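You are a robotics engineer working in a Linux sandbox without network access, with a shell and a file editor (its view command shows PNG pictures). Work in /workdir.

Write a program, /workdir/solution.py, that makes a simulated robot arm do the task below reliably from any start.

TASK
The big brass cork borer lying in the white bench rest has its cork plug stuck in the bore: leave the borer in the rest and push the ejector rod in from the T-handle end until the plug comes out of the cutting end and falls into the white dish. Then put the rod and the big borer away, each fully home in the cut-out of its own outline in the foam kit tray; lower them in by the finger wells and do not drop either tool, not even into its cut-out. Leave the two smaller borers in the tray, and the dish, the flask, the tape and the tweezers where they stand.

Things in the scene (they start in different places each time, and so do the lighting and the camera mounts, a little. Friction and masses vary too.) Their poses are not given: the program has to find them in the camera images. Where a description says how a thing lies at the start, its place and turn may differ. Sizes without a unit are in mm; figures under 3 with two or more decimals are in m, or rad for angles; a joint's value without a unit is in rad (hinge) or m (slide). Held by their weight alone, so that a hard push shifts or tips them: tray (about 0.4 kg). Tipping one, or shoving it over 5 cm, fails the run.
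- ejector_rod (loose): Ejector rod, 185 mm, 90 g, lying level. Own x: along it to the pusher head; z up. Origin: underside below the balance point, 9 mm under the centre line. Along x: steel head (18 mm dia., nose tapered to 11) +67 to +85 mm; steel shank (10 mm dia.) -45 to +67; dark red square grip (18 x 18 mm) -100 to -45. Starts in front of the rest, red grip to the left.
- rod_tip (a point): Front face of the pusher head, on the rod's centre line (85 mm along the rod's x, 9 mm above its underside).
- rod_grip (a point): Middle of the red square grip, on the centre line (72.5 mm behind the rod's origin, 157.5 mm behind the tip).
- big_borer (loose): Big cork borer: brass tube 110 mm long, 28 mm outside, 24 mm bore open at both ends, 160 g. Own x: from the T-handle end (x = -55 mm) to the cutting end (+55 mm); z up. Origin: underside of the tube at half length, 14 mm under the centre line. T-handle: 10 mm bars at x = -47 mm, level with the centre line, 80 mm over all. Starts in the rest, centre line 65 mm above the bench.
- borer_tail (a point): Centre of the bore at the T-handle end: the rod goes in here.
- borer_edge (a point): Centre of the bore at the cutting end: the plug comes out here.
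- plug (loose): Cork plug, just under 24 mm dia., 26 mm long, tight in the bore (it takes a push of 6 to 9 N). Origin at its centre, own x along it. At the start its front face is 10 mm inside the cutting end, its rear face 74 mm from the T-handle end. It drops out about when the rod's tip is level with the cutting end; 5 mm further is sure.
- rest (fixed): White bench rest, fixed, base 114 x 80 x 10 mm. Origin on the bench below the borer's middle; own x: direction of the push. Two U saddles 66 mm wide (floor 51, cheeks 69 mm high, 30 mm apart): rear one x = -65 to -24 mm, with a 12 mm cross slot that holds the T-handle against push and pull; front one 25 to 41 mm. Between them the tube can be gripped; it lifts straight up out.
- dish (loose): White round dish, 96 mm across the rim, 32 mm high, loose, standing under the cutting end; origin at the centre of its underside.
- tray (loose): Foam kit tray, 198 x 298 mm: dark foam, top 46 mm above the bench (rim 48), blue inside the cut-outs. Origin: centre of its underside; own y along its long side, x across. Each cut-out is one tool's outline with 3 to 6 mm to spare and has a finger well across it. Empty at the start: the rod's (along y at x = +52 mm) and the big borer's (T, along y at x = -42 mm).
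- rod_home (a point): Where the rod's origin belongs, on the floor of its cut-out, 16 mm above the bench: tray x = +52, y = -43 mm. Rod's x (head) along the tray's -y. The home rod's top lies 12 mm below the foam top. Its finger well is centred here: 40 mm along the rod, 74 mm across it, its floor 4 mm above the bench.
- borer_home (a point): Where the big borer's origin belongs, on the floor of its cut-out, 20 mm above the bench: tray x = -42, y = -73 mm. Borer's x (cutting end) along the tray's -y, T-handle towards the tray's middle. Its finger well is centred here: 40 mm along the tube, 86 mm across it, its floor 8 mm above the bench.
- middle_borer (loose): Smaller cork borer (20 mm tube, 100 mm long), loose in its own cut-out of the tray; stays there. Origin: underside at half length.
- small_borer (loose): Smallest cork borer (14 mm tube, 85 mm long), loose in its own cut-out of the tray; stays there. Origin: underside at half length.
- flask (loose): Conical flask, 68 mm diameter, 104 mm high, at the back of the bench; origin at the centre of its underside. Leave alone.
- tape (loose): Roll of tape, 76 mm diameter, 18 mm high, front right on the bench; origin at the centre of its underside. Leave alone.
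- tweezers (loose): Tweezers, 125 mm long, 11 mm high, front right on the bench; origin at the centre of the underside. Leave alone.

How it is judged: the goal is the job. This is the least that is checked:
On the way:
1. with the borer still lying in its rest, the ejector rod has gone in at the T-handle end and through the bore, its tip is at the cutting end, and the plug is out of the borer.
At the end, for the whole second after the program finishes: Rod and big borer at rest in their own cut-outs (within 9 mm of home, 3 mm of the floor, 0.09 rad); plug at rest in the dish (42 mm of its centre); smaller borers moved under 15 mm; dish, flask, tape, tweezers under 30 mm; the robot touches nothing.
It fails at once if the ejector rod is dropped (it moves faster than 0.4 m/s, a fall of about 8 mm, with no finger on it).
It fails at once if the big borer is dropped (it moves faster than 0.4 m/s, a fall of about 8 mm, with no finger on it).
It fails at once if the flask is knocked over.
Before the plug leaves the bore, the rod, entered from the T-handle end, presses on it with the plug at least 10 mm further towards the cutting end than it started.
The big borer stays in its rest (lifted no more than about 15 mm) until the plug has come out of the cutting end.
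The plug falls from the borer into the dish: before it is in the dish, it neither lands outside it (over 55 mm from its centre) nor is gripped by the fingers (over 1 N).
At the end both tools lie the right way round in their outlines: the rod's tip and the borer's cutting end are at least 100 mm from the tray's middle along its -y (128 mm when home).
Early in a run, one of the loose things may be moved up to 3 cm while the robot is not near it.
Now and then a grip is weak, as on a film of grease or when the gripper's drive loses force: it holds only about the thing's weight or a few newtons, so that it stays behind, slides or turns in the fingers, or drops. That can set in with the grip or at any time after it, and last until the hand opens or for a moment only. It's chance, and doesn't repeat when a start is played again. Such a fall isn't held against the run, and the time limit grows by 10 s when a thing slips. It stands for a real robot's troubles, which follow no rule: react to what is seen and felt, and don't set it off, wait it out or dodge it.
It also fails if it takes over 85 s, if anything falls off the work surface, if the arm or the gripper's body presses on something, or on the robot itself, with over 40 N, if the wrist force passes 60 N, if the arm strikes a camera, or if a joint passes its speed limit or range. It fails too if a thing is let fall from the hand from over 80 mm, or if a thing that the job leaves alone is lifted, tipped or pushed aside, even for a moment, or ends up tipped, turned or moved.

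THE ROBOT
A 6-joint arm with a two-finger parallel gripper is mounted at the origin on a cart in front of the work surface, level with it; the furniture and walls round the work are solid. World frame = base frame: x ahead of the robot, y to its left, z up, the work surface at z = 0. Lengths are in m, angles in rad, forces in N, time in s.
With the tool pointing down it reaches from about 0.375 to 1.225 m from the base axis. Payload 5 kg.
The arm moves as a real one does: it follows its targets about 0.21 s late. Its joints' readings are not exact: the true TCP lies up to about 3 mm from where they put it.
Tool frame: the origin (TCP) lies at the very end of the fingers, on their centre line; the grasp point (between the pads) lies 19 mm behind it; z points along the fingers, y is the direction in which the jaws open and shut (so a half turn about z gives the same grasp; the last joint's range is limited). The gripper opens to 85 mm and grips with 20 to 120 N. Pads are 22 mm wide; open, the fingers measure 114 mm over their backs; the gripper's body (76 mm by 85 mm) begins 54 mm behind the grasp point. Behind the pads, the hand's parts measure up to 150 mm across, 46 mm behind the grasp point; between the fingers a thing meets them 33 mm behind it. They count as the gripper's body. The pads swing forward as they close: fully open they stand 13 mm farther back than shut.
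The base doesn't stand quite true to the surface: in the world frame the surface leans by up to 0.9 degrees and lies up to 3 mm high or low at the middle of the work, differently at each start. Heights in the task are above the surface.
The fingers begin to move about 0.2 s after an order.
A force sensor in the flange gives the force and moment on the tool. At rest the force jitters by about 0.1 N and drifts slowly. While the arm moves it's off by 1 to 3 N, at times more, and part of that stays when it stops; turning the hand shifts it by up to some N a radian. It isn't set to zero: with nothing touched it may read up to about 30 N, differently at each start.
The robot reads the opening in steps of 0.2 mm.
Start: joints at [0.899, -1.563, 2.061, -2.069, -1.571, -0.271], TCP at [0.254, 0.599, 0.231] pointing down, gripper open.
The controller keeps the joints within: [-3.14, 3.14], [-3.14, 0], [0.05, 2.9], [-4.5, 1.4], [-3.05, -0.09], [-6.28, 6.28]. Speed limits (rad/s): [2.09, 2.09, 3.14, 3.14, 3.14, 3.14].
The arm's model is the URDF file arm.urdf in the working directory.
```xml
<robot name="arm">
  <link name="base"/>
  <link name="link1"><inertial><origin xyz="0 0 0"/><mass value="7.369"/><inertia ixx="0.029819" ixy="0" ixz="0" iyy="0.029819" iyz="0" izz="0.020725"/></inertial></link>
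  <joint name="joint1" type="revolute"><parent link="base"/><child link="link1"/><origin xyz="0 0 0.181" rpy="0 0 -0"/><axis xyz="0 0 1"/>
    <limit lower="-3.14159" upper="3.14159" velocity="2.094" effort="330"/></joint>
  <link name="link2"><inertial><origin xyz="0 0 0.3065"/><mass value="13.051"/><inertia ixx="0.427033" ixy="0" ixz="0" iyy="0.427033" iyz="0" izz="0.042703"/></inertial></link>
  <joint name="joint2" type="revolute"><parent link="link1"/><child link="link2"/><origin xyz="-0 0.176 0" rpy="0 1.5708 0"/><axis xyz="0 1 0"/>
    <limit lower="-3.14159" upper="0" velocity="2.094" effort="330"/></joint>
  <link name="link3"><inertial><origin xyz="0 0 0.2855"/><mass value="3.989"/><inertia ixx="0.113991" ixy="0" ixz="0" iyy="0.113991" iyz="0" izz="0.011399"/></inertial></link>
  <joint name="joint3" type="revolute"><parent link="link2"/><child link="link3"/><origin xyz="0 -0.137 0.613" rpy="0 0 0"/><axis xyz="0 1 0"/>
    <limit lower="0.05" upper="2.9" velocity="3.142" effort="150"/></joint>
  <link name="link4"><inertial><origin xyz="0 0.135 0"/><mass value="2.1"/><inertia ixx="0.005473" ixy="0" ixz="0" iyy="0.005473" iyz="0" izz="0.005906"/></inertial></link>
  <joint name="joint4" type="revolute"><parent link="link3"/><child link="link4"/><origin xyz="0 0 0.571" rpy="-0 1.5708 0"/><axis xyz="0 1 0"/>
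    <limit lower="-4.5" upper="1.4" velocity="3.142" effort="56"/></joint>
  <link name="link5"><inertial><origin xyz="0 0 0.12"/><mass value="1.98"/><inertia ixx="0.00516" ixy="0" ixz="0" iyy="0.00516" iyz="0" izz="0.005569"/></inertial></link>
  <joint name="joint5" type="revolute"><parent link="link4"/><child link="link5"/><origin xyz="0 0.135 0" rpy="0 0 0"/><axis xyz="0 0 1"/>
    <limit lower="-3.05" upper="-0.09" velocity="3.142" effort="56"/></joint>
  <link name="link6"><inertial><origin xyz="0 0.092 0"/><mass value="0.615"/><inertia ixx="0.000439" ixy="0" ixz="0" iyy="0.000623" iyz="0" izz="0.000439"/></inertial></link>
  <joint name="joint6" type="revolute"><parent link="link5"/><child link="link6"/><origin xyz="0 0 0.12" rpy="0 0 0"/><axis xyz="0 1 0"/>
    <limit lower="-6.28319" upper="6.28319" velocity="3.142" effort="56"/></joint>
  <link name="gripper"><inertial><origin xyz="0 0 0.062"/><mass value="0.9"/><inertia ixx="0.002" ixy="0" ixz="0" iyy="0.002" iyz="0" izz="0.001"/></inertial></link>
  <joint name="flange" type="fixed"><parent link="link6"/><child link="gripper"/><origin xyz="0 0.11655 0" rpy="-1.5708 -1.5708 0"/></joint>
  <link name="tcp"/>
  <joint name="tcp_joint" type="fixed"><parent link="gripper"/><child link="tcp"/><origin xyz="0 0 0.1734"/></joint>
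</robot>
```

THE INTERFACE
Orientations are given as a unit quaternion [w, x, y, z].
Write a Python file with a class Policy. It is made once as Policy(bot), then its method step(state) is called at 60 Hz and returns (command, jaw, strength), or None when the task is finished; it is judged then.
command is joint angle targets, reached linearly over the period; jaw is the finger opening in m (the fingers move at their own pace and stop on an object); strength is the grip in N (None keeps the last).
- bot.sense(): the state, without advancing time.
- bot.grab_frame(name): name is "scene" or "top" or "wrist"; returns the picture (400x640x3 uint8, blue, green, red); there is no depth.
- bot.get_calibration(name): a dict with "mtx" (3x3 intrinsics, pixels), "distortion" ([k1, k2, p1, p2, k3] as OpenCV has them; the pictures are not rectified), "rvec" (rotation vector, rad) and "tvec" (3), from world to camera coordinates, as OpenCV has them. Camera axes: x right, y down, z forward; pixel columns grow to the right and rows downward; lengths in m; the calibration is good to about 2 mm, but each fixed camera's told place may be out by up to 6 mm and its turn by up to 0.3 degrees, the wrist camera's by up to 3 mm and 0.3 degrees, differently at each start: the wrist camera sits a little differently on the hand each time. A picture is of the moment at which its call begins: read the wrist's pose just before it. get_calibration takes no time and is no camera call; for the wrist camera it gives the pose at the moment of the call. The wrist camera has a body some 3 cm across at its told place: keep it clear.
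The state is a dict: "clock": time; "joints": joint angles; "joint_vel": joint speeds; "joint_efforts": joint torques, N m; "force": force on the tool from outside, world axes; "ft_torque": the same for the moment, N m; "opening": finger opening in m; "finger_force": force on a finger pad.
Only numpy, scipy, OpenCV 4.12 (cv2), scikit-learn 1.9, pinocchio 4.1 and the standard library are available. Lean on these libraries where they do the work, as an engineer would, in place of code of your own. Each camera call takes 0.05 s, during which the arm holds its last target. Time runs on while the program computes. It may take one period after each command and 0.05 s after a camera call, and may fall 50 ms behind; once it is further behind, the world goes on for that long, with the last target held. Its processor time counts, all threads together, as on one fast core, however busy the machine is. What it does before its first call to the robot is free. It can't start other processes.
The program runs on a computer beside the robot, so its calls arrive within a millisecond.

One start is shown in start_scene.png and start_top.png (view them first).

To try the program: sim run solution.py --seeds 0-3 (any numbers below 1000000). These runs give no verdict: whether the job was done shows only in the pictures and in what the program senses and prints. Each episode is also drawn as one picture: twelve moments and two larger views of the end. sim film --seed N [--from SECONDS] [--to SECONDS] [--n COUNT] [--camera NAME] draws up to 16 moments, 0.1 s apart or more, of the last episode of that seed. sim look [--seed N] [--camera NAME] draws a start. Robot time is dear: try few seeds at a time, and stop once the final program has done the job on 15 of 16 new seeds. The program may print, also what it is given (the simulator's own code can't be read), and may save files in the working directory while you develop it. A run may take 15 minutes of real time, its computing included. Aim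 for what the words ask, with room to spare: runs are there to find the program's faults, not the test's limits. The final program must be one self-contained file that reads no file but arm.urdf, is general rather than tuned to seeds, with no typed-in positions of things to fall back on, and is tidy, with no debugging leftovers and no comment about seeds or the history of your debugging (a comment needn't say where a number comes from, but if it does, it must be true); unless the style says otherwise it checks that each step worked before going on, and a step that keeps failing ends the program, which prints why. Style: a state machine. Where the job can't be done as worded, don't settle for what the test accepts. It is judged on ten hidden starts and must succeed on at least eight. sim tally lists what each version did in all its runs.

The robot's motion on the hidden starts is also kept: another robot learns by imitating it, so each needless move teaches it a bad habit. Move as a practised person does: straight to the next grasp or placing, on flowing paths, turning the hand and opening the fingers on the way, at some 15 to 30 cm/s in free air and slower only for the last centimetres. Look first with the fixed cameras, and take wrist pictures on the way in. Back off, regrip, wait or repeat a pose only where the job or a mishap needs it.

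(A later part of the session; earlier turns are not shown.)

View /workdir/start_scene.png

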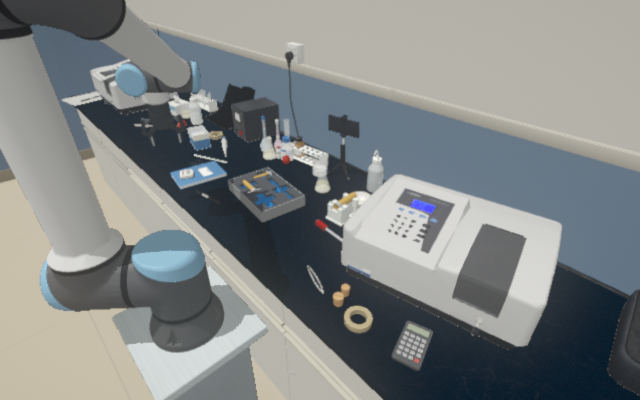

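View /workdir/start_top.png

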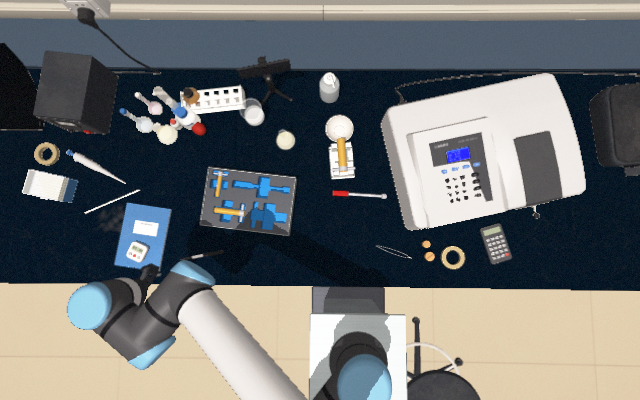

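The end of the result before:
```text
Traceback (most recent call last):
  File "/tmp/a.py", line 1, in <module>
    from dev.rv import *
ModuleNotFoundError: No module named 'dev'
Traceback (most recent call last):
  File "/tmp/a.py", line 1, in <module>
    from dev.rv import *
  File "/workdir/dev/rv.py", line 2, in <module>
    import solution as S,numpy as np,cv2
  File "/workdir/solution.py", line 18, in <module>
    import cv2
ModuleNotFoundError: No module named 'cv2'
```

```bash
cd /workdir; python - < /tmp/a.py
```

```text
[(0, np.float64(0.0)), (1, np.float64(643.6)), (2, np.float64(643.6)), (3, np.float64(643.6)), (4, np.float64(643.6)), (5, np.float64(643.6)), (6, np.float64(643.6)), (7, np.float64(643.6)), (8, np.float64(643.6)), (9, np.float64(643.6)), (10, np.float64(634.5)), (11, np.float64(634.6)), (12, np.float64(634.7)), (13, np.float64(634.6)), (14, np.float64(622.8)), (15, np.float64(622.8)), (16, np.float64(622.8)), (17, np.float64(622.8))]
[[0, 0, 0, 0, 0, 0, 2, 7], [0, 0, 0, 0, 0, 2, 7, 10], [0, 0, 0, 0, 6, 8, 11, 13]]
[[0, 0, 0, 4, 6, 9, 11, 13], [0, 0, 4, 7, 9, 12, 14, 16], [0, 0, 7, 9, 12, 13, 15, 17]]
[[0, 7, 9, 10, 12, 12, 14, 15], [8, 10, 12, 13, 15, 16, 17, 18], [6, 7, 8, 11, 12, 13, 15, 16]]
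[[0, 4, 5, 8, 10, 11, 13, 15], [4, 7, 9, 11, 13, 15, 17, 19], [7, 10, 12, 14, 15, 17, 18, 20]]
[[0, 0, 0, 0, 0, 0, 0, 6], [0, 0, 0, 0, 0, 0, 8, 11], [0, 0, 0, 0, 0, 0, 0, 8]]
[[0, 4, 7, 8, 10, 11, 13, 14], [4, 8, 9, 11, 13, 14, 16, 17], [8, 10, 12, 13, 15, 16, 17, 19]]
[[0, 0, 5, 5, 6, 7, 7, 8], [0, 5, 5, 6, 7, 8, 9, 11], [0, 5, 5, 6, 6, 7, 8, 10]]
[[0, 0, 0, 4, 6, 8, 10, 12], [0, 0, 5, 7, 11, 12, 14, 15], [9, 10, 12, 13, 15, 15, 17, 18]]
[[0, 0, 0, 0, 0, 0, 0, 4], [0, 0, 0, 0, 0, 0, 2, 6], [0, 0, 0, 0, 0, 4, 6, 10]]
[[0, 0, 0, 0, 0, 4, 6, 8], [0, 0, 0, 0, 4, 7, 9, 11], [0, 0, 4, 6, 9, 11, 12, 14]]
[[0, 0, 0, 0, 0, 0, 0, 0], [0, 0, 0, 0, 0, 0, 0, 1], [0, 0, 0, 0, 0, 0, 1, 5]]
```

```bash
cd /workdir; python - <<'E'
exec(open('/tmp/a.py').read().split('for r,b in cases')[0].replace('print([','#'))
import itertools
for r,b in cases:
    rod=frame((r[0],r[1],0),(0,0,r[2]));bor=frame((b[0],b[1],.051),(0,0,b[2]))
    ends=apply(bor,[(x,y,.014) for x in(-.045,.06) for y in(-.025,.025)])
    g=rod@BY_GRIP.hand();d=(bor-g)[:3,3]*[1,1,0];dist=np.linalg.norm(d);d/=dist
    out=[]
    for H,fw,lam in((.15,0,0),(.15,0,.6),(.15,0,1.1),(.15,.04,0),(.15,.04,.6),(.15,.04,1.1),(.17,.07,0),(.17,.07,.6)):
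      for a in np.arange(0,.95,.1):
        o=frame(g[:3,3]+d*fw+[0,0,H],a*np.array([d[1],-d[0],0]))@frame(turn=(0,0,r[2]+lam))@DOWN
        pa=Path(to_point(v.hand,0));end=pa.add(0,o,FAST,.45);pa.add(end-.3,raised(g,.028),.18,.3)
        ok=[t for t in np.arange(end-1.2,end+.6,.05) if v.shows(v.project(apply(inverse(to_pose(pa.at(t))@mount),ends))).all()]
        if len(ok)>=9:break
      out.append(round(a,1))
    print(np.array(out),round(dist,2))
E
```

```text
[0.7 0.9 0.8 0.6 0.7 0.7 0.4 0.6] 0.2
[0.4 0.8 0.9 0.3 0.6 0.8 0.1 0.4] 0.22
[0.1 0.4 0.6 0.  0.1 0.4 0.  0. ] 0.14
[0.3 0.6 0.7 0.1 0.4 0.5 0.  0. ] 0.16
[0.7 0.3 0.3 0.6 0.4 0.2 0.5 0. ] 0.13
[0.2 0.7 0.7 0.  0.5 0.6 0.  0.2] 0.15
[0.7 0.5 0.4 0.6 0.6 0.4 0.4 0.3] 0.17
[0.4 0.7 0.7 0.1 0.5 0.6 0.  0.3] 0.16
[0.9 0.9 0.7 0.7 0.8 0.6 0.6 0.7] 0.23
[0.6 0.9 0.9 0.5 0.8 0.8 0.3 0.6] 0.24
[0.9 0.9 0.9 0.9 0.9 0.9 0.7 0.9] 0.33
```

```bash
cd /workdir; cat > dev/ed.py <<'E'
class Ed:
    def __init__(s,f='/workdir/solution.py'): s.f=f;s.s=open(f).read()
    def rep(s,a,b):
        assert s.s.count(a)==1,(s.s.count(a),a)
        s.s=s.s.replace(a,b)
    def cut(s,a,b,new=''):
        assert s.s.count(a)==1,(s.s.count(a),a)
        i=s.s.index(a);j=s.s.index(b,i);s.s=s.s[:i]+new+s.s[j:]
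    def save(s): open(s.f,'w').write(s.s)
E
python - <<'E'
from dev.ed import Ed
e=Ed()
e.rep('''"""Kalman filter over the wrist camera's mount, the bench and the parts.''','''"""Kalman filter over the errors of both cameras' poses, the bench and the parts.''')
e.rep("MOUNT, BENCH = slice(0, 6), slice(6, 9)","MOUNT, BENCH, TOP = slice(0, 6), slice(6, 9), slice(24, 30)")
e.cut("        self.mean = np.zeros(24)","        self.middle",'''        self.mean = np.zeros(30)
        spreads = np.repeat([1.5 * MM, 0.003, 3 * MM, 0.008, 0, 3.5 * MM, 0.003], [3, 3, 1, 2, 15, 3, 3])
        self.covariance = np.diag(spreads ** 2)
''')
e.cut("        if view.hand is None:\n            return view.camera","    def put(",'''        error = (self.mean if state is None else state)[self.TOP if view.hand is None else self.MOUNT]
        return view.camera @ frame(error[:3], error[3:])

''')
e.rep('''            self.mean, self.covariance)
        if len(edges) < 25:''','''            self.mean, self.covariance, (5, 3, 2) if view.hand is None else (11, 5, 3))
        if len(edges) < 25:''')
e.cut("        score, pose = match(view, self.camera(view), part, believed, 45","        if part not in self.rough:",'''        camera = self.camera(view)
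        score, pose = match(view, camera, part, believed, 45 * MM, 0.12, 3 * MM)
        if score > GOOD_MATCH and (part in self.rough
                                   or score > match(view, camera, part, believed, 3 * MM, 0, 3 * MM)[0] + 0.15):
            self.put(part, pose, level=self.level[part])
''')
e.cut("        self.first_view = None ","        self.rest = None",'''        self.start_pose = None
        self.first_top = None          # the top picture at the start
''')
e.cut('        top = self.picture("top")\n        middle','        yield\n        return State.PICK','''        self.start_pose = self.hand
        top = self.first_top = self.picture("top")
        middle = self.bench_point(top)
        tray = self.spot(top, TRAY, middle, 0.36, 0.7)
        rod = self.spot(top, ROD, middle @ frame(turn=(0, 0, -np.pi / 2)), 0.3, 1.0)
        borer = self.spot(top, BORER, raised(middle, BORER_IN_REST), 0.3, 0.7,
                          ignore=lambda points: self.over_tray(points, tray))
        self.scene.middle[:2] = np.mean([tray, rod, borer], axis=0)[:2, 3]
        for part, pose in ((TRAY, tray), (ROD, rod), (BORER, borer)):
            self.scene.put(part, pose, spread=10 * MM)
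        self.scene.rough = {TRAY, ROD}
        if not self.scene.calibrate(self.picture("wrist")):
            print("The finger pads were not seen: using the camera's mount as told.")
''')
e.rep("self.first_view.hand, FAST","self.start_pose, FAST")
e.cut("        first = self.rest is None\n","    def slide_to",'''        def look(view):
            if grasp.tool is BORER:
                self.scene.refine(view, BORER)
                return
            self.scene.track(view, ROD)
            if self.rest is None:
                yield
                self.scene.track(view, TRAY)
                if self.scene.sure(ROD):
                    yield from self.measure_rest()

        self.jaw = grasp.opening
        height = 0.065 if grasp.tool is BORER else 0.12
        yield from self.move(lambda: self.grasp_pose(grasp, height), FAST, ramp=0.4, overlap=0.4, look=look)
        yield from self.move(lambda: self.grasp_pose(grasp, 0.028), 0.18, look=look, every=0.2)
        if not self.scene.sure(grasp.tool) or self.rest is None:
            raise Mishap(f"the {grasp.tool.name} is not where it was expected")
        self.scene.flatten(grasp.tool)
        yield from self.move(self.grasp_pose(grasp), GENTLE, overlap=0, limit=12)

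    def measure_rest(self):
        """Calibrate the top camera on what the wrist has measured, then measure the borer by it."""
        top = yield from self.glance("top")
        for part in (TRAY, ROD):
            if self.scene.sure(part):
                self.scene.refine(top, part)
        if self.scene.refine(self.first_top, BORER) and self.scene.sure(BORER):
            self.rest = self.scene.pose(BORER)

''')
e.rep('''        self.grasp, self.picked_at, self.doubts = grasp, self.hand, 0
''','''        self.grasp, self.picked_at, self.doubts = grasp, self.hand, 0
        if self.rod_start is None:
            self.rod_start = self.scene.pose(ROD)
''')
e.rep('''    def glance(self):
        """A wrist picture on the move''','''    def glance(self, camera="wrist"):
        """A picture on the move''')
e.rep('''        self.ahead = 0.0
        return self.picture("wrist")''','''        self.ahead = 0.0
        return self.picture(camera)''')
e.cut("    def true_top_camera","    def find_tray")
e.rep("                self.recheck_tray(top)\n","                self.scene.track(top, TRAY)\n")
e.rep("inverse(self.true_top_camera(top))","inverse(self.scene.camera(top))")
e.rep("camera = self.true_top_camera(view) if view.hand is None else self.scene.camera(view)","camera = self.scene.camera(view)")
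e.rep('''        for extra in (0.0, 0.002, 0.004):
            yield from self.move(lambda: self.hand_at_depth(THROUGH + extra), CAREFUL, overlap=0,
                                 limit=25, look=self.watch_grip, every=0.2)
''','''        for extra in (0.0, 0.002, 0.004):
            yield from self.move(lambda: self.hand_at_depth(THROUGH + extra), CAREFUL, overlap=0,
                                 limit=25, look=self.watch_grip, every=0.2)
''')
e.cut("    def lower(self","    def release",'''    def lower(self, pose, speed):
        """Lower the held tool until it is felt to touch down at about the given hand pose.

        A tool that has slipped may touch early with one end, and has to be pressed flat.
        """
        if self.doubts:
            self.strength = 25
            yield from self.move(raised(pose, 12 * MM), GENTLE, overlap=0.15, limit=16)
            end = self.path.add(self.now, raised(pose, -2 * MM), 2 * TOUCH, 0.1)
        else:
            yield from self.move(raised(pose, 2 * MM), speed, overlap=0.08, limit=16)
            end = self.path.add(self.now, raised(pose, -3.5 * MM), TOUCH, 0.1)
        free = np.mean(self.forces, axis=0)[2]
        while self.now < end:
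            yield
            nearly_down = self.hand[2, 3] < pose[2, 3] + 2 * MM
            if self.sensed["force"][2] - free > (3.5 if nearly_down else 10):
                self.halt(self.hand)
                break

''')
e.save()
e=Ed('dev/dbg.py')
e.rep("    def step(s,st):","""    def hand_at_depth(s,d):
        if d==S.ENTERED: s.picture('top');print('  rest',s.rest[:3,3]*1e3,S.heading(s.rest)*1e3,'top',s.scene.mean[24:]*1e3)
        return super().hand_at_depth(d)
    def reach_for(s,g):
        yield from super().reach_for(g)
        if g.tool is S.BORER:
            d=S.inverse(s.rest)@s.scene.pose(S.BORER);print('  borer in rest frame',d[:3,3]*1e3,S.heading(d)*1e3)
    def step(s,st):""")
e.rep("if VERB or r is None:","if r is None or abs(r[0])>.0012 or abs(r[2])>.002 or abs(r[3])>.02:")
e.save()
E
time sim run dev/dbg.py --seeds 0-3
```

```text
seed 0: ran (40.47 s, 0.33 s of it while the program computed)
  peaks (forces smoothed over 0.04 s; joint_speed as a share of its limit): {'wrist_N': 36.23, 'joint_speed': 0.67}
  printed:
    0.00 survey rod sc 
    /workdir/data/run_1799219695_31650
    0.23 pick rod sc 
      grasp [532.12 209.04   4.76] [-1.66  0.01  0.01] bench 3.2
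    3.81 push rod sc [-1.59 -0.9   0.09  1.93  0.59  1.46  2.88 10.2   5.28]
      rest [635.58  33.82  51.86] 78.95517607253636 top [ 0.07  1.45 -0.66 -2.18  0.12 -1.68]
    8.82 withdraw rod sc 
    9.84 set_down rod sc 
      touch dz 0.22
    12.54 pick rod sc 
      grasp [526.32 136.74   3.84] [-1.66  0.01  0.  ] bench 2.8
    13.89 stow rod sc 
    14.2 s, STOW: the rod has left the fingers
    14.49 find rod sc 
    15.74 pick rod sc 
      grasp [526.02 136.14   3.8 ] [-1.66  0.01  0.  ] bench 2.8
    17.62 stow rod sc 
      touch dz -0.16
    21.14 pick borer sc 
      borer in rest frame [-0.05 -0.27 -0.02] 0.3924742446750819
      grasp [632.57  33.29  53.86] [0.08 0.01 0.01] bench 0.8
      23.61 inhand None
    23.61 stow borer sc 
      24.02 inhand None
      24.14 inhand None
    24.1 s, STOW: the borer has moved in the fingers
      24.49 inhand None
    24.49 set_down borer sc 
      touch dz -0.05
    26.24 pick borer sc 
    26.3 s, PICK: the borer does not lie where it was put
    26.61 find borer sc 
    27.73 pick borer sc 
      borer in rest frame [-0.14  0.9   2.11] 2.3255415182720127
      grasp [632.43  34.42  56.04] [0.08 0.01 0.02] bench 0.9
      29.29 inhand None
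    29.29 stow borer sc 
      29.71 inhand None
      29.84 inhand None
    29.8 s, STOW: the borer has moved in the fingers
      30.19 inhand None
    30.19 set_down borer sc 
      touch dz -0.03
    31.96 pick borer sc 
    32.0 s, PICK: the borer does not lie where it was put
    32.33 find borer sc 
    33.44 pick borer sc 
      borer in rest frame [-0.36  2.02  2.05] 1.6920956566339425
      grasp [632.15  35.52  56.03] [0.08 0.01 0.03] bench 0.9
      34.98 inhand None
    34.98 stow borer sc 
      35.40 inhand None
      35.52 inhand None
    35.5 s, STOW: the borer has moved in the fingers
      35.87 inhand None
    35.87 set_down borer sc 
      touch dz -0.12
    37.63 pick borer sc 
    37.7 s, PICK: the borer does not lie where it was put
    38.00 find borer sc 
    Gave up in PICK with the borer: it keeps failing (last trouble: the borer does not lie where it was put)
seed 1: stopped at 27.72 s: the force at the wrist passed 60 N (27.72 s, 0.17 s of it while the program computed)
  peaks (forces smoothed over 0.04 s; joint_speed as a share of its limit): {'wrist_N': 67.69, 'joint_speed': 0.62}
  printed:
    0.00 survey rod sc 
    /workdir/data/run_1799219695_7341
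    0.23 pick rod sc 
      grasp [528.86 213.49   2.14] [-1.95 -0.    0.01] bench 0.5
    4.07 push rod sc [ 1.45 -0.41 -0.13  1.39 -0.09  0.3   0.33 -2.83 13.54]
      rest [657.08  66.27  49.44] 8.920136116766322 top [ 3.13 -1.49 -0.04  1.49  2.88  0.3 ]
    9.37 withdraw rod sc 
    10.40 set_down rod sc 
      touch dz 0.55
    13.23 pick rod sc 
      grasp [502.47 146.1    2.  ] [-1.95 -0.    0.01] bench 1.0
    14.57 stow rod sc 
      touch dz 0.43
    18.03 pick borer sc 
      borer in rest frame [ 0.78 -0.3   0.31] 6.560717874312766
      grasp [654.9   65.93  51.78] [ 0.02 -0.    0.02] bench -1.2
      20.58 inhand None
    20.58 stow borer sc 
      21.02 inhand None
      21.13 inhand None
    21.1 s, STOW: the borer has moved in the fingers
      21.48 inhand None
    21.48 set_down borer sc 
      touch dz -0.04
    23.25 pick borer sc 
    23.3 s, PICK: the borer does not lie where it was put
    23.62 find borer sc 
    24.73 pick borer sc 
    27.7 s, PICK: ran into something
seed 2: stopped at 36.63 s: the force at the wrist passed 60 N (36.63 s, 0.31 s of it while the program computed)
  peaks (forces smoothed over 0.04 s; joint_speed as a share of its limit): {'wrist_N': 69.51, 'joint_speed': 0.56}
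  printed:
    0.00 survey rod sc 
    /workdir/data/run_1799219695_23703
    0.27 pick rod sc 
      grasp [505.16  86.7    0.11] [-1.5   0.02 -0.02] bench -1.9
    3.95 push rod sc [-1.18 -1.05 -1.33  2.52 -0.84 -5.59 -1.34 14.15  1.8 ]
      rest [630.4   62.03  47.96] 93.7542730435647 top [ 1.66  2.17  0.2  -2.53  1.3   1.03]
      7.27 inhand [-0.99 -0.09  0.21 61.27  0.46]
      7.38 inhand [-0.76 -0.05 -0.15 40.2   0.27]
    7.4 s, PUSH: the rod has moved in the fingers
    7.73 regrip rod sc 
    8.72 pick rod sc 
      grasp [493.69  48.54  37.39] [ 0.11  0.03 -0.13] bench -2.7
    9.65 push rod sc [-1.16 -1.07 -1.33  2.36 -1.04 -5.68 -1.54 15.04  2.26]
      10.95 inhand [-0.56 -0.1  -2.06 -7.42 -1.42]
      11.15 inhand [ -0.5   -0.08  -2.04 -10.43  -1.19]
      11.35 inhand [-0.54 -0.07 -2.18 -9.26 -1.09]
      11.55 inhand [-0.91 -0.02 -2.12 19.16 -0.16]
      11.75 inhand [-1.    0.08 -2.1  34.63  0.57]
    12.23 withdraw rod sc 
    13.25 set_down rod sc 
      touch dz 3.56
    16.15 pick rod sc 
      grasp [506.54  14.71  -2.17] [-1.45  0.01  0.  ] bench -3.2
    17.48 stow rod sc 
      touch dz -1.67
    21.27 pick borer sc 
      borer in rest frame [1.2  0.37 1.64] 12.970970911632845
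      grasp [628.59  62.13  51.61] [0.11 0.01 0.  ] bench -1.6
      23.83 inhand None
    23.83 stow borer sc 
      24.27 inhand None
      24.38 inhand None
    24.4 s, STOW: the borer has moved in the fingers
      24.73 inhand None
    24.73 set_down borer sc 
      touch dz -0.02
    26.50 pick borer sc 
    26.6 s, PICK: the borer does not lie where it was put
    26.87 find borer sc 
    27.98 pick borer sc 
      borer in rest frame [0.53 1.41 3.38] 6.535421188721355
      grasp [627.84  63.09  53.39] [0.1  0.01 0.01] bench -1.5
      29.54 inhand None
    29.54 stow borer sc 
      29.96 inhand None
      30.09 inhand None
    30.1 s, STOW: the borer has moved in the fingers
      30.44 inhand None
    30.44 set_down borer sc 
      touch dz -0.03
    32.21 pick borer sc 
    32.3 s, PICK: the borer does not lie where it was put
    32.58 find borer sc 
    33.67 pick borer sc 
    36.6 s, PICK: ran into something
seed 3: stopped at 28.02 s: the force at the wrist passed 60 N (28.02 s, 0.36 s of it while the program computed)
  peaks (forces smoothed over 0.04 s; joint_speed as a share of its limit): {'wrist_N': 65.33, 'joint_speed': 0.66}
  printed:
    0.00 survey rod sc 
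    /workdir/data/run_1799219695_15799
    0.35 pick rod sc 
      grasp [488.33 105.85  -1.33] [-1.89  0.   -0.01] bench -2.8
    4.12 push rod sc [-0.89  0.66  0.93  1.26  1.2  -0.29 -2.37  2.73 -9.1 ]
      rest [578.08   1.11  48.75] 108.74459575044685 top [-1.28  0.48 -1.54 -0.43 -2.72  0.83]
      7.75 inhand [-0.42 -0.03 -0.15 20.47  0.01]
    9.43 withdraw rod sc 
    10.45 set_down rod sc 
      touch dz -0.23
    13.23 pick rod sc 
      grasp [449.38  40.55  -2.43] [-1.69  0.   -0.01] bench -3.4
    14.57 stow rod sc 
      touch dz 0.21
    18.40 pick borer sc 
      borer in rest frame [ 0.48  0.05 -0.45] 0.501560635186659
      grasp [575.56   0.88  50.29] [ 0.11  0.01 -0.01] bench -2.7
      20.98 inhand None
    20.98 stow borer sc 
      21.40 inhand None
      21.52 inhand None
    21.5 s, STOW: the borer has moved in the fingers
      21.87 inhand None
    21.87 set_down borer sc 
      touch dz -0.04
    23.62 pick borer sc 
    23.7 s, PICK: the borer does not lie where it was put
    23.98 find borer sc 
    25.10 pick borer sc 
    28.0 s, PICK: ran into something
seed 0 drawn, picture: /workdir/pics/film_21_0.png
seed 1 drawn, picture: /workdir/pics/film_21_1.png
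seed 2 drawn, picture: /workdir/pics/film_21_2.png
seed 3 drawn, picture: /workdir/pics/film_21_3.png
4 run

real	4m21.769s
user	0m0.049s
sys	0m0.025s
```

```bash
cd /workdir; python - <<'E'
from dev.rv import *
L,P=load('7341');sheet(P,19.5,28)
ims=[]
for n in ['31650','7341','23703','15799']:
    L,P=load(n);T=[p for p in P if p[0]=='top']
    row=[]
    for p in T[1:3]+T[-1:]:
        s=scene(T[-1]);v=view(p);u=v.project(S.apply(S.inverse(s.camera(v))@s.pose(S.BORER),[-.03,0,0])).astype(int)
        row.append(cv2.resize(p[3][u[1]-60:u[1]+60,u[0]-70:u[0]+70],None,fx=4,fy=4,interpolation=cv2.INTER_CUBIC))
    ims.append(np.hstack(row))
cv2.imwrite('pics/w.png',np.vstack(ims))
L,P=load('23703');trace(L,5.5,12.5,6)
E
```

View /workdir/pics/m.png

View /workdir/pics/w.png

```text
5.50 push [394.8  71.9  55.4] -0.33 v105 [0. 0. 0.] [0. 0. 0.] 15.7 88
5.70 push [392.5  52.4  55.3] -0.07 v82 [ 3.  -0.3  0.7] [-0.06  0.05 -0.03] 15.7 88
5.80 push [394.1  45.4  55.2] 0.02 v59 [ 2.6 -0.7  0. ] [-0.08  0.06 -0.06] 15.7 88
5.95 push [398.2  41.1  55.2] 0.08 v34 [ 1.8 -0.3 -0.2] [-0.05  0.09 -0.05] 15.7 88
6.05 push [401.8  40.7  55.2] 0.09 v38 [ 1.1 -0.1  1. ] [-0.03  0.08 -0.05] 15.7 88
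6.20 push [407.7  41.   55.3] 0.09 v39 [ 2.9 -0.3  0.1] [-0.04  0.06 -0.05] 15.7 88
6.30 push [411.6  41.4  55.2] 0.09 v39 [ 3.1 -1.2 -0. ] [-0.    0.08 -0.04] 15.7 88
6.40 push [415.6  41.7  55.2] 0.09 v41 [ 1.6 -0.8  0.2] [ 0.    0.06 -0.07] 15.7 88
6.55 push [421.6  42.3  55.2] 0.09 v40 [ 2.7 -0.6  0.1] [-0.01  0.08 -0.06] 15.7 88
6.65 push [426.2  42.7  55.2] 0.09 v55 [ 1.5 -0.9 -0.5] [-0.03  0.12 -0.06] 15.7 88
6.80 push [437.8  43.8  55.3] 0.09 v94 [ 3.6 -0.1  0.1] [-0.03  0.08 -0.06] 15.7 88
6.90 push [447.9  44.6  55.4] 0.09 v107 [ 1.6 -0.8  0.6] [-0.01  0.09 -0.06] 15.7 88
7.00 push [458.7  45.6  55.4] 0.09 v110 [ 3.  -0.9  0.4] [-0.    0.07 -0.05] 15.7 88
7.15 push [474.8  47.1  55.4] 0.09 v98 [ 3.6 -0.4  1.2] [ 0.    0.04 -0.04] 15.7 88
7.30 push [486.7  48.3  55.4] 0.09 v59 [ 3.1 -0.7  0.8] [-0.    0.01 -0.06] 15.7 88
7.45 push [493.4  49.   55.3] 0.09 v22 [ 2.6 -0.8  0.3] [ 0.    0.04 -0.06] 15.7 88
7.55 push [494.   49.2  55. ] 0.09 v3 [-2.4 -1.3  1. ] [-0.19  1.21 -0.09] 15.7 88
7.65 push [494.2  49.2  54.9] 0.09 v1 [-2.9 -1.6  1. ] [-0.21  1.25 -0.11] 15.7 88
7.80 regrip [494.2  49.2  54.9] 0.09 v1 [-2.9 -1.5  0.9] [-0.21  1.26 -0.1 ] 15.7 88
7.90 regrip [494.3  49.2  54.5] 0.09 v11 [-3.1 -1.8  0.8] [-0.18  1.26 -0.08] 15.7 88
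8.00 regrip [494.3  49.2  52.5] 0.09 v27 [-1.3 -1.2  1.4] [-0.16  1.29 -0.07] 15.7 88
8.10 regrip [494.4  49.2  49.2] 0.09 v38 [ 1.7 -1.   1.7] [-0.05  0.7  -0.04] 15.7 88
8.20 regrip [494.5  49.3  45.3] 0.09 v39 [ 2.8 -0.6  1. ] [-0.02  0.25 -0.03] 15.7 88
8.30 regrip [494.4  49.3  41.7] 0.09 v32 [2.2 0.2 0.5] [-0.04  0.32 -0.05] 15.7 88
8.40 regrip [494.1  49.4  39.3] 0.09 v14 [ 2.8 -0.4  0.5] [-0.05  0.37 -0.03] 15.7 88
8.50 regrip [494.   49.4  38.6] 0.09 v3 [ 3.2 -0.9  0.3] [-0.04  0.37 -0.04] 15.7 88
8.60 regrip [494.1  49.4  38.5] 0.09 v1 [ 2.9 -0.9  0.5] [-0.05  0.35 -0.04] 15.7 88
8.70 regrip [494.2  49.4  38.5] 0.09 v4 [ 2.8 -0.9  1.7] [-0.03  0.25 -0.04] 24.0 0
8.85 pick [494.2  49.4  38.6] 0.09 v1 [ 2.8 -0.7  1.3] [-0.01  0.25 -0.05] 29.1 0
8.95 pick [494.1  49.3  38.8] 0.09 v5 [ 2.7 -0.6  0.9] [-0.01  0.26 -0.05] 29.1 0
9.05 pick [494.   49.   39.1] 0.10 v5 [ 2.7 -0.9  1.8] [-0.03  0.25 -0.05] 29.1 0
9.15 pick [493.8  48.7  38.4] 0.11 v11 [ 2.9 -1.3  1.2] [-0.03  0.25 -0.05] 29.1 0
9.25 pick [493.7  48.6  37.6] 0.11 v3 [ 2.8 -0.7  1.1] [-0.02  0.26 -0.05] 29.1 0
9.35 pick [493.7  48.5  37.4] 0.11 v2 [ 2.8 -0.6  1.4] [-0.03  0.25 -0.04] 29.1 0
9.45 pick [493.7  48.5  37.4] 0.11 v1 [ 2.4 -0.5  1.1] [-0.03  0.27 -0.04] 25.5 0
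9.55 pick [493.7  48.5  37.4] 0.11 v2 [ 1.6 -0.4  2.8] [ 0.02  0.37 -0.02] 15.5 90
9.70 push [493.7  48.5  37.4] 0.11 v2 [ 1.7 -0.6  2.8] [ 0.02  0.34 -0.03] 15.5 90
9.80 push [493.5  48.6  37.7] 0.11 v9 [ 2.4 -0.8  1.9] [ 0.03  0.18 -0.03] 15.5 90
9.90 push [493.   48.6  39. ] 0.11 v23 [ 2.4 -0.9  0.2] [ 0.    0.28 -0.04] 15.5 90
10.00 push [492.1  48.6  41.8] 0.11 v34 [ 1.9 -0.3  0.9] [-0.03  0.28 -0.04] 15.5 90
10.10 push [491.1  48.5  45.4] 0.10 v38 [ 3.1 -1.  -0.6] [-0.02  0.22 -0.04] 15.5 90
10.20 push [490.1  48.5  49.1] 0.10 v37 [ 2.3 -1.2  0.2] [-0.    0.15 -0.06] 15.5 90
10.30 push [489.2  48.5  52.2] 0.10 v24 [ 3.5 -0.9 -0.4] [ 0.    0.09 -0.05] 15.5 90
10.45 push [489.1  48.6  54.1] 0.09 v8 [ 2.4 -0.5 -0.1] [-0.01  0.11 -0.04] 15.5 90
10.60 push [492.2  48.9  54.4] 0.09 v32 [ 2.  -0.6  0.1] [-0.01  0.09 -0.05] 15.5 90
10.70 push [495.5  49.3  54.3] 0.09 v33 [-1.3 -0.1  0.5] [-0.21  1.25 -0.1 ] 15.5 90
10.85 push [501.2  49.9  54.2] 0.09 v39 [-2.4 -2.   0.8] [-0.2  1.2 -0.1] 15.5 90
11.00 push [507.2  50.4  54.2] 0.09 v38 [-2.  -1.4  0.6] [-0.18  1.21 -0.08] 15.5 90
11.10 push [511.1  50.8  54.2] 0.09 v38 [-2.7 -0.9  0.9] [-0.2   1.2  -0.08] 15.5 90
11.25 push [517.1  51.4  54.2] 0.09 v40 [-1.8 -0.8  0.5] [-0.09  0.9  -0.06] 15.5 90
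11.40 push [523.4  51.9  54.4] 0.09 v40 [ 1.4 -0.7  0.9] [ 0.01  0.23 -0.04] 15.5 90
11.50 push [527.5  52.3  54.5] 0.09 v40 [ 2.  -0.8  0.1] [ 0.01  0.05 -0.05] 15.5 89
11.65 push [532.4  52.7  54.5] 0.09 v23 [ 2.3 -0.6  0.7] [ 0.06  0.02 -0.02] 15.5 89
11.80 push [534.1  52.9  54.5] 0.09 v4 [ 2.2 -0.1  1.2] [ 0.06  0.02 -0.02] 15.5 89
11.90 push [534.2  52.9  54.5] 0.09 v1 [ 2.4 -0.5  1.2] [ 0.05  0.04 -0.01] 15.5 89
12.00 push [534.3  52.9  54.5] 0.09 v1 [ 2.7 -0.4  1.2] [ 0.06  0.03 -0.02] 15.5 89
12.10 push [534.3  52.9  54.5] 0.09 v1 [ 2.7 -0.5  1.1] [ 0.06  0.06 -0.01] 15.5 89
12.25 withdraw [534.3  52.9  54.5] 0.09 v1 [ 2.6 -0.4  1.2] [ 0.06  0.07 -0.  ] 15.5 89
12.35 withdraw [533.9  52.8  54.5] 0.09 v14 [ 3.7 -0.4  1.2] [ 0.07 -0.08 -0.02] 15.5 89
12.45 withdraw [529.9  52.4  54.5] 0.09 v68 [ 4.1 -0.1  0.8] [ 0.07 -0.13 -0.01] 15.5 89
```

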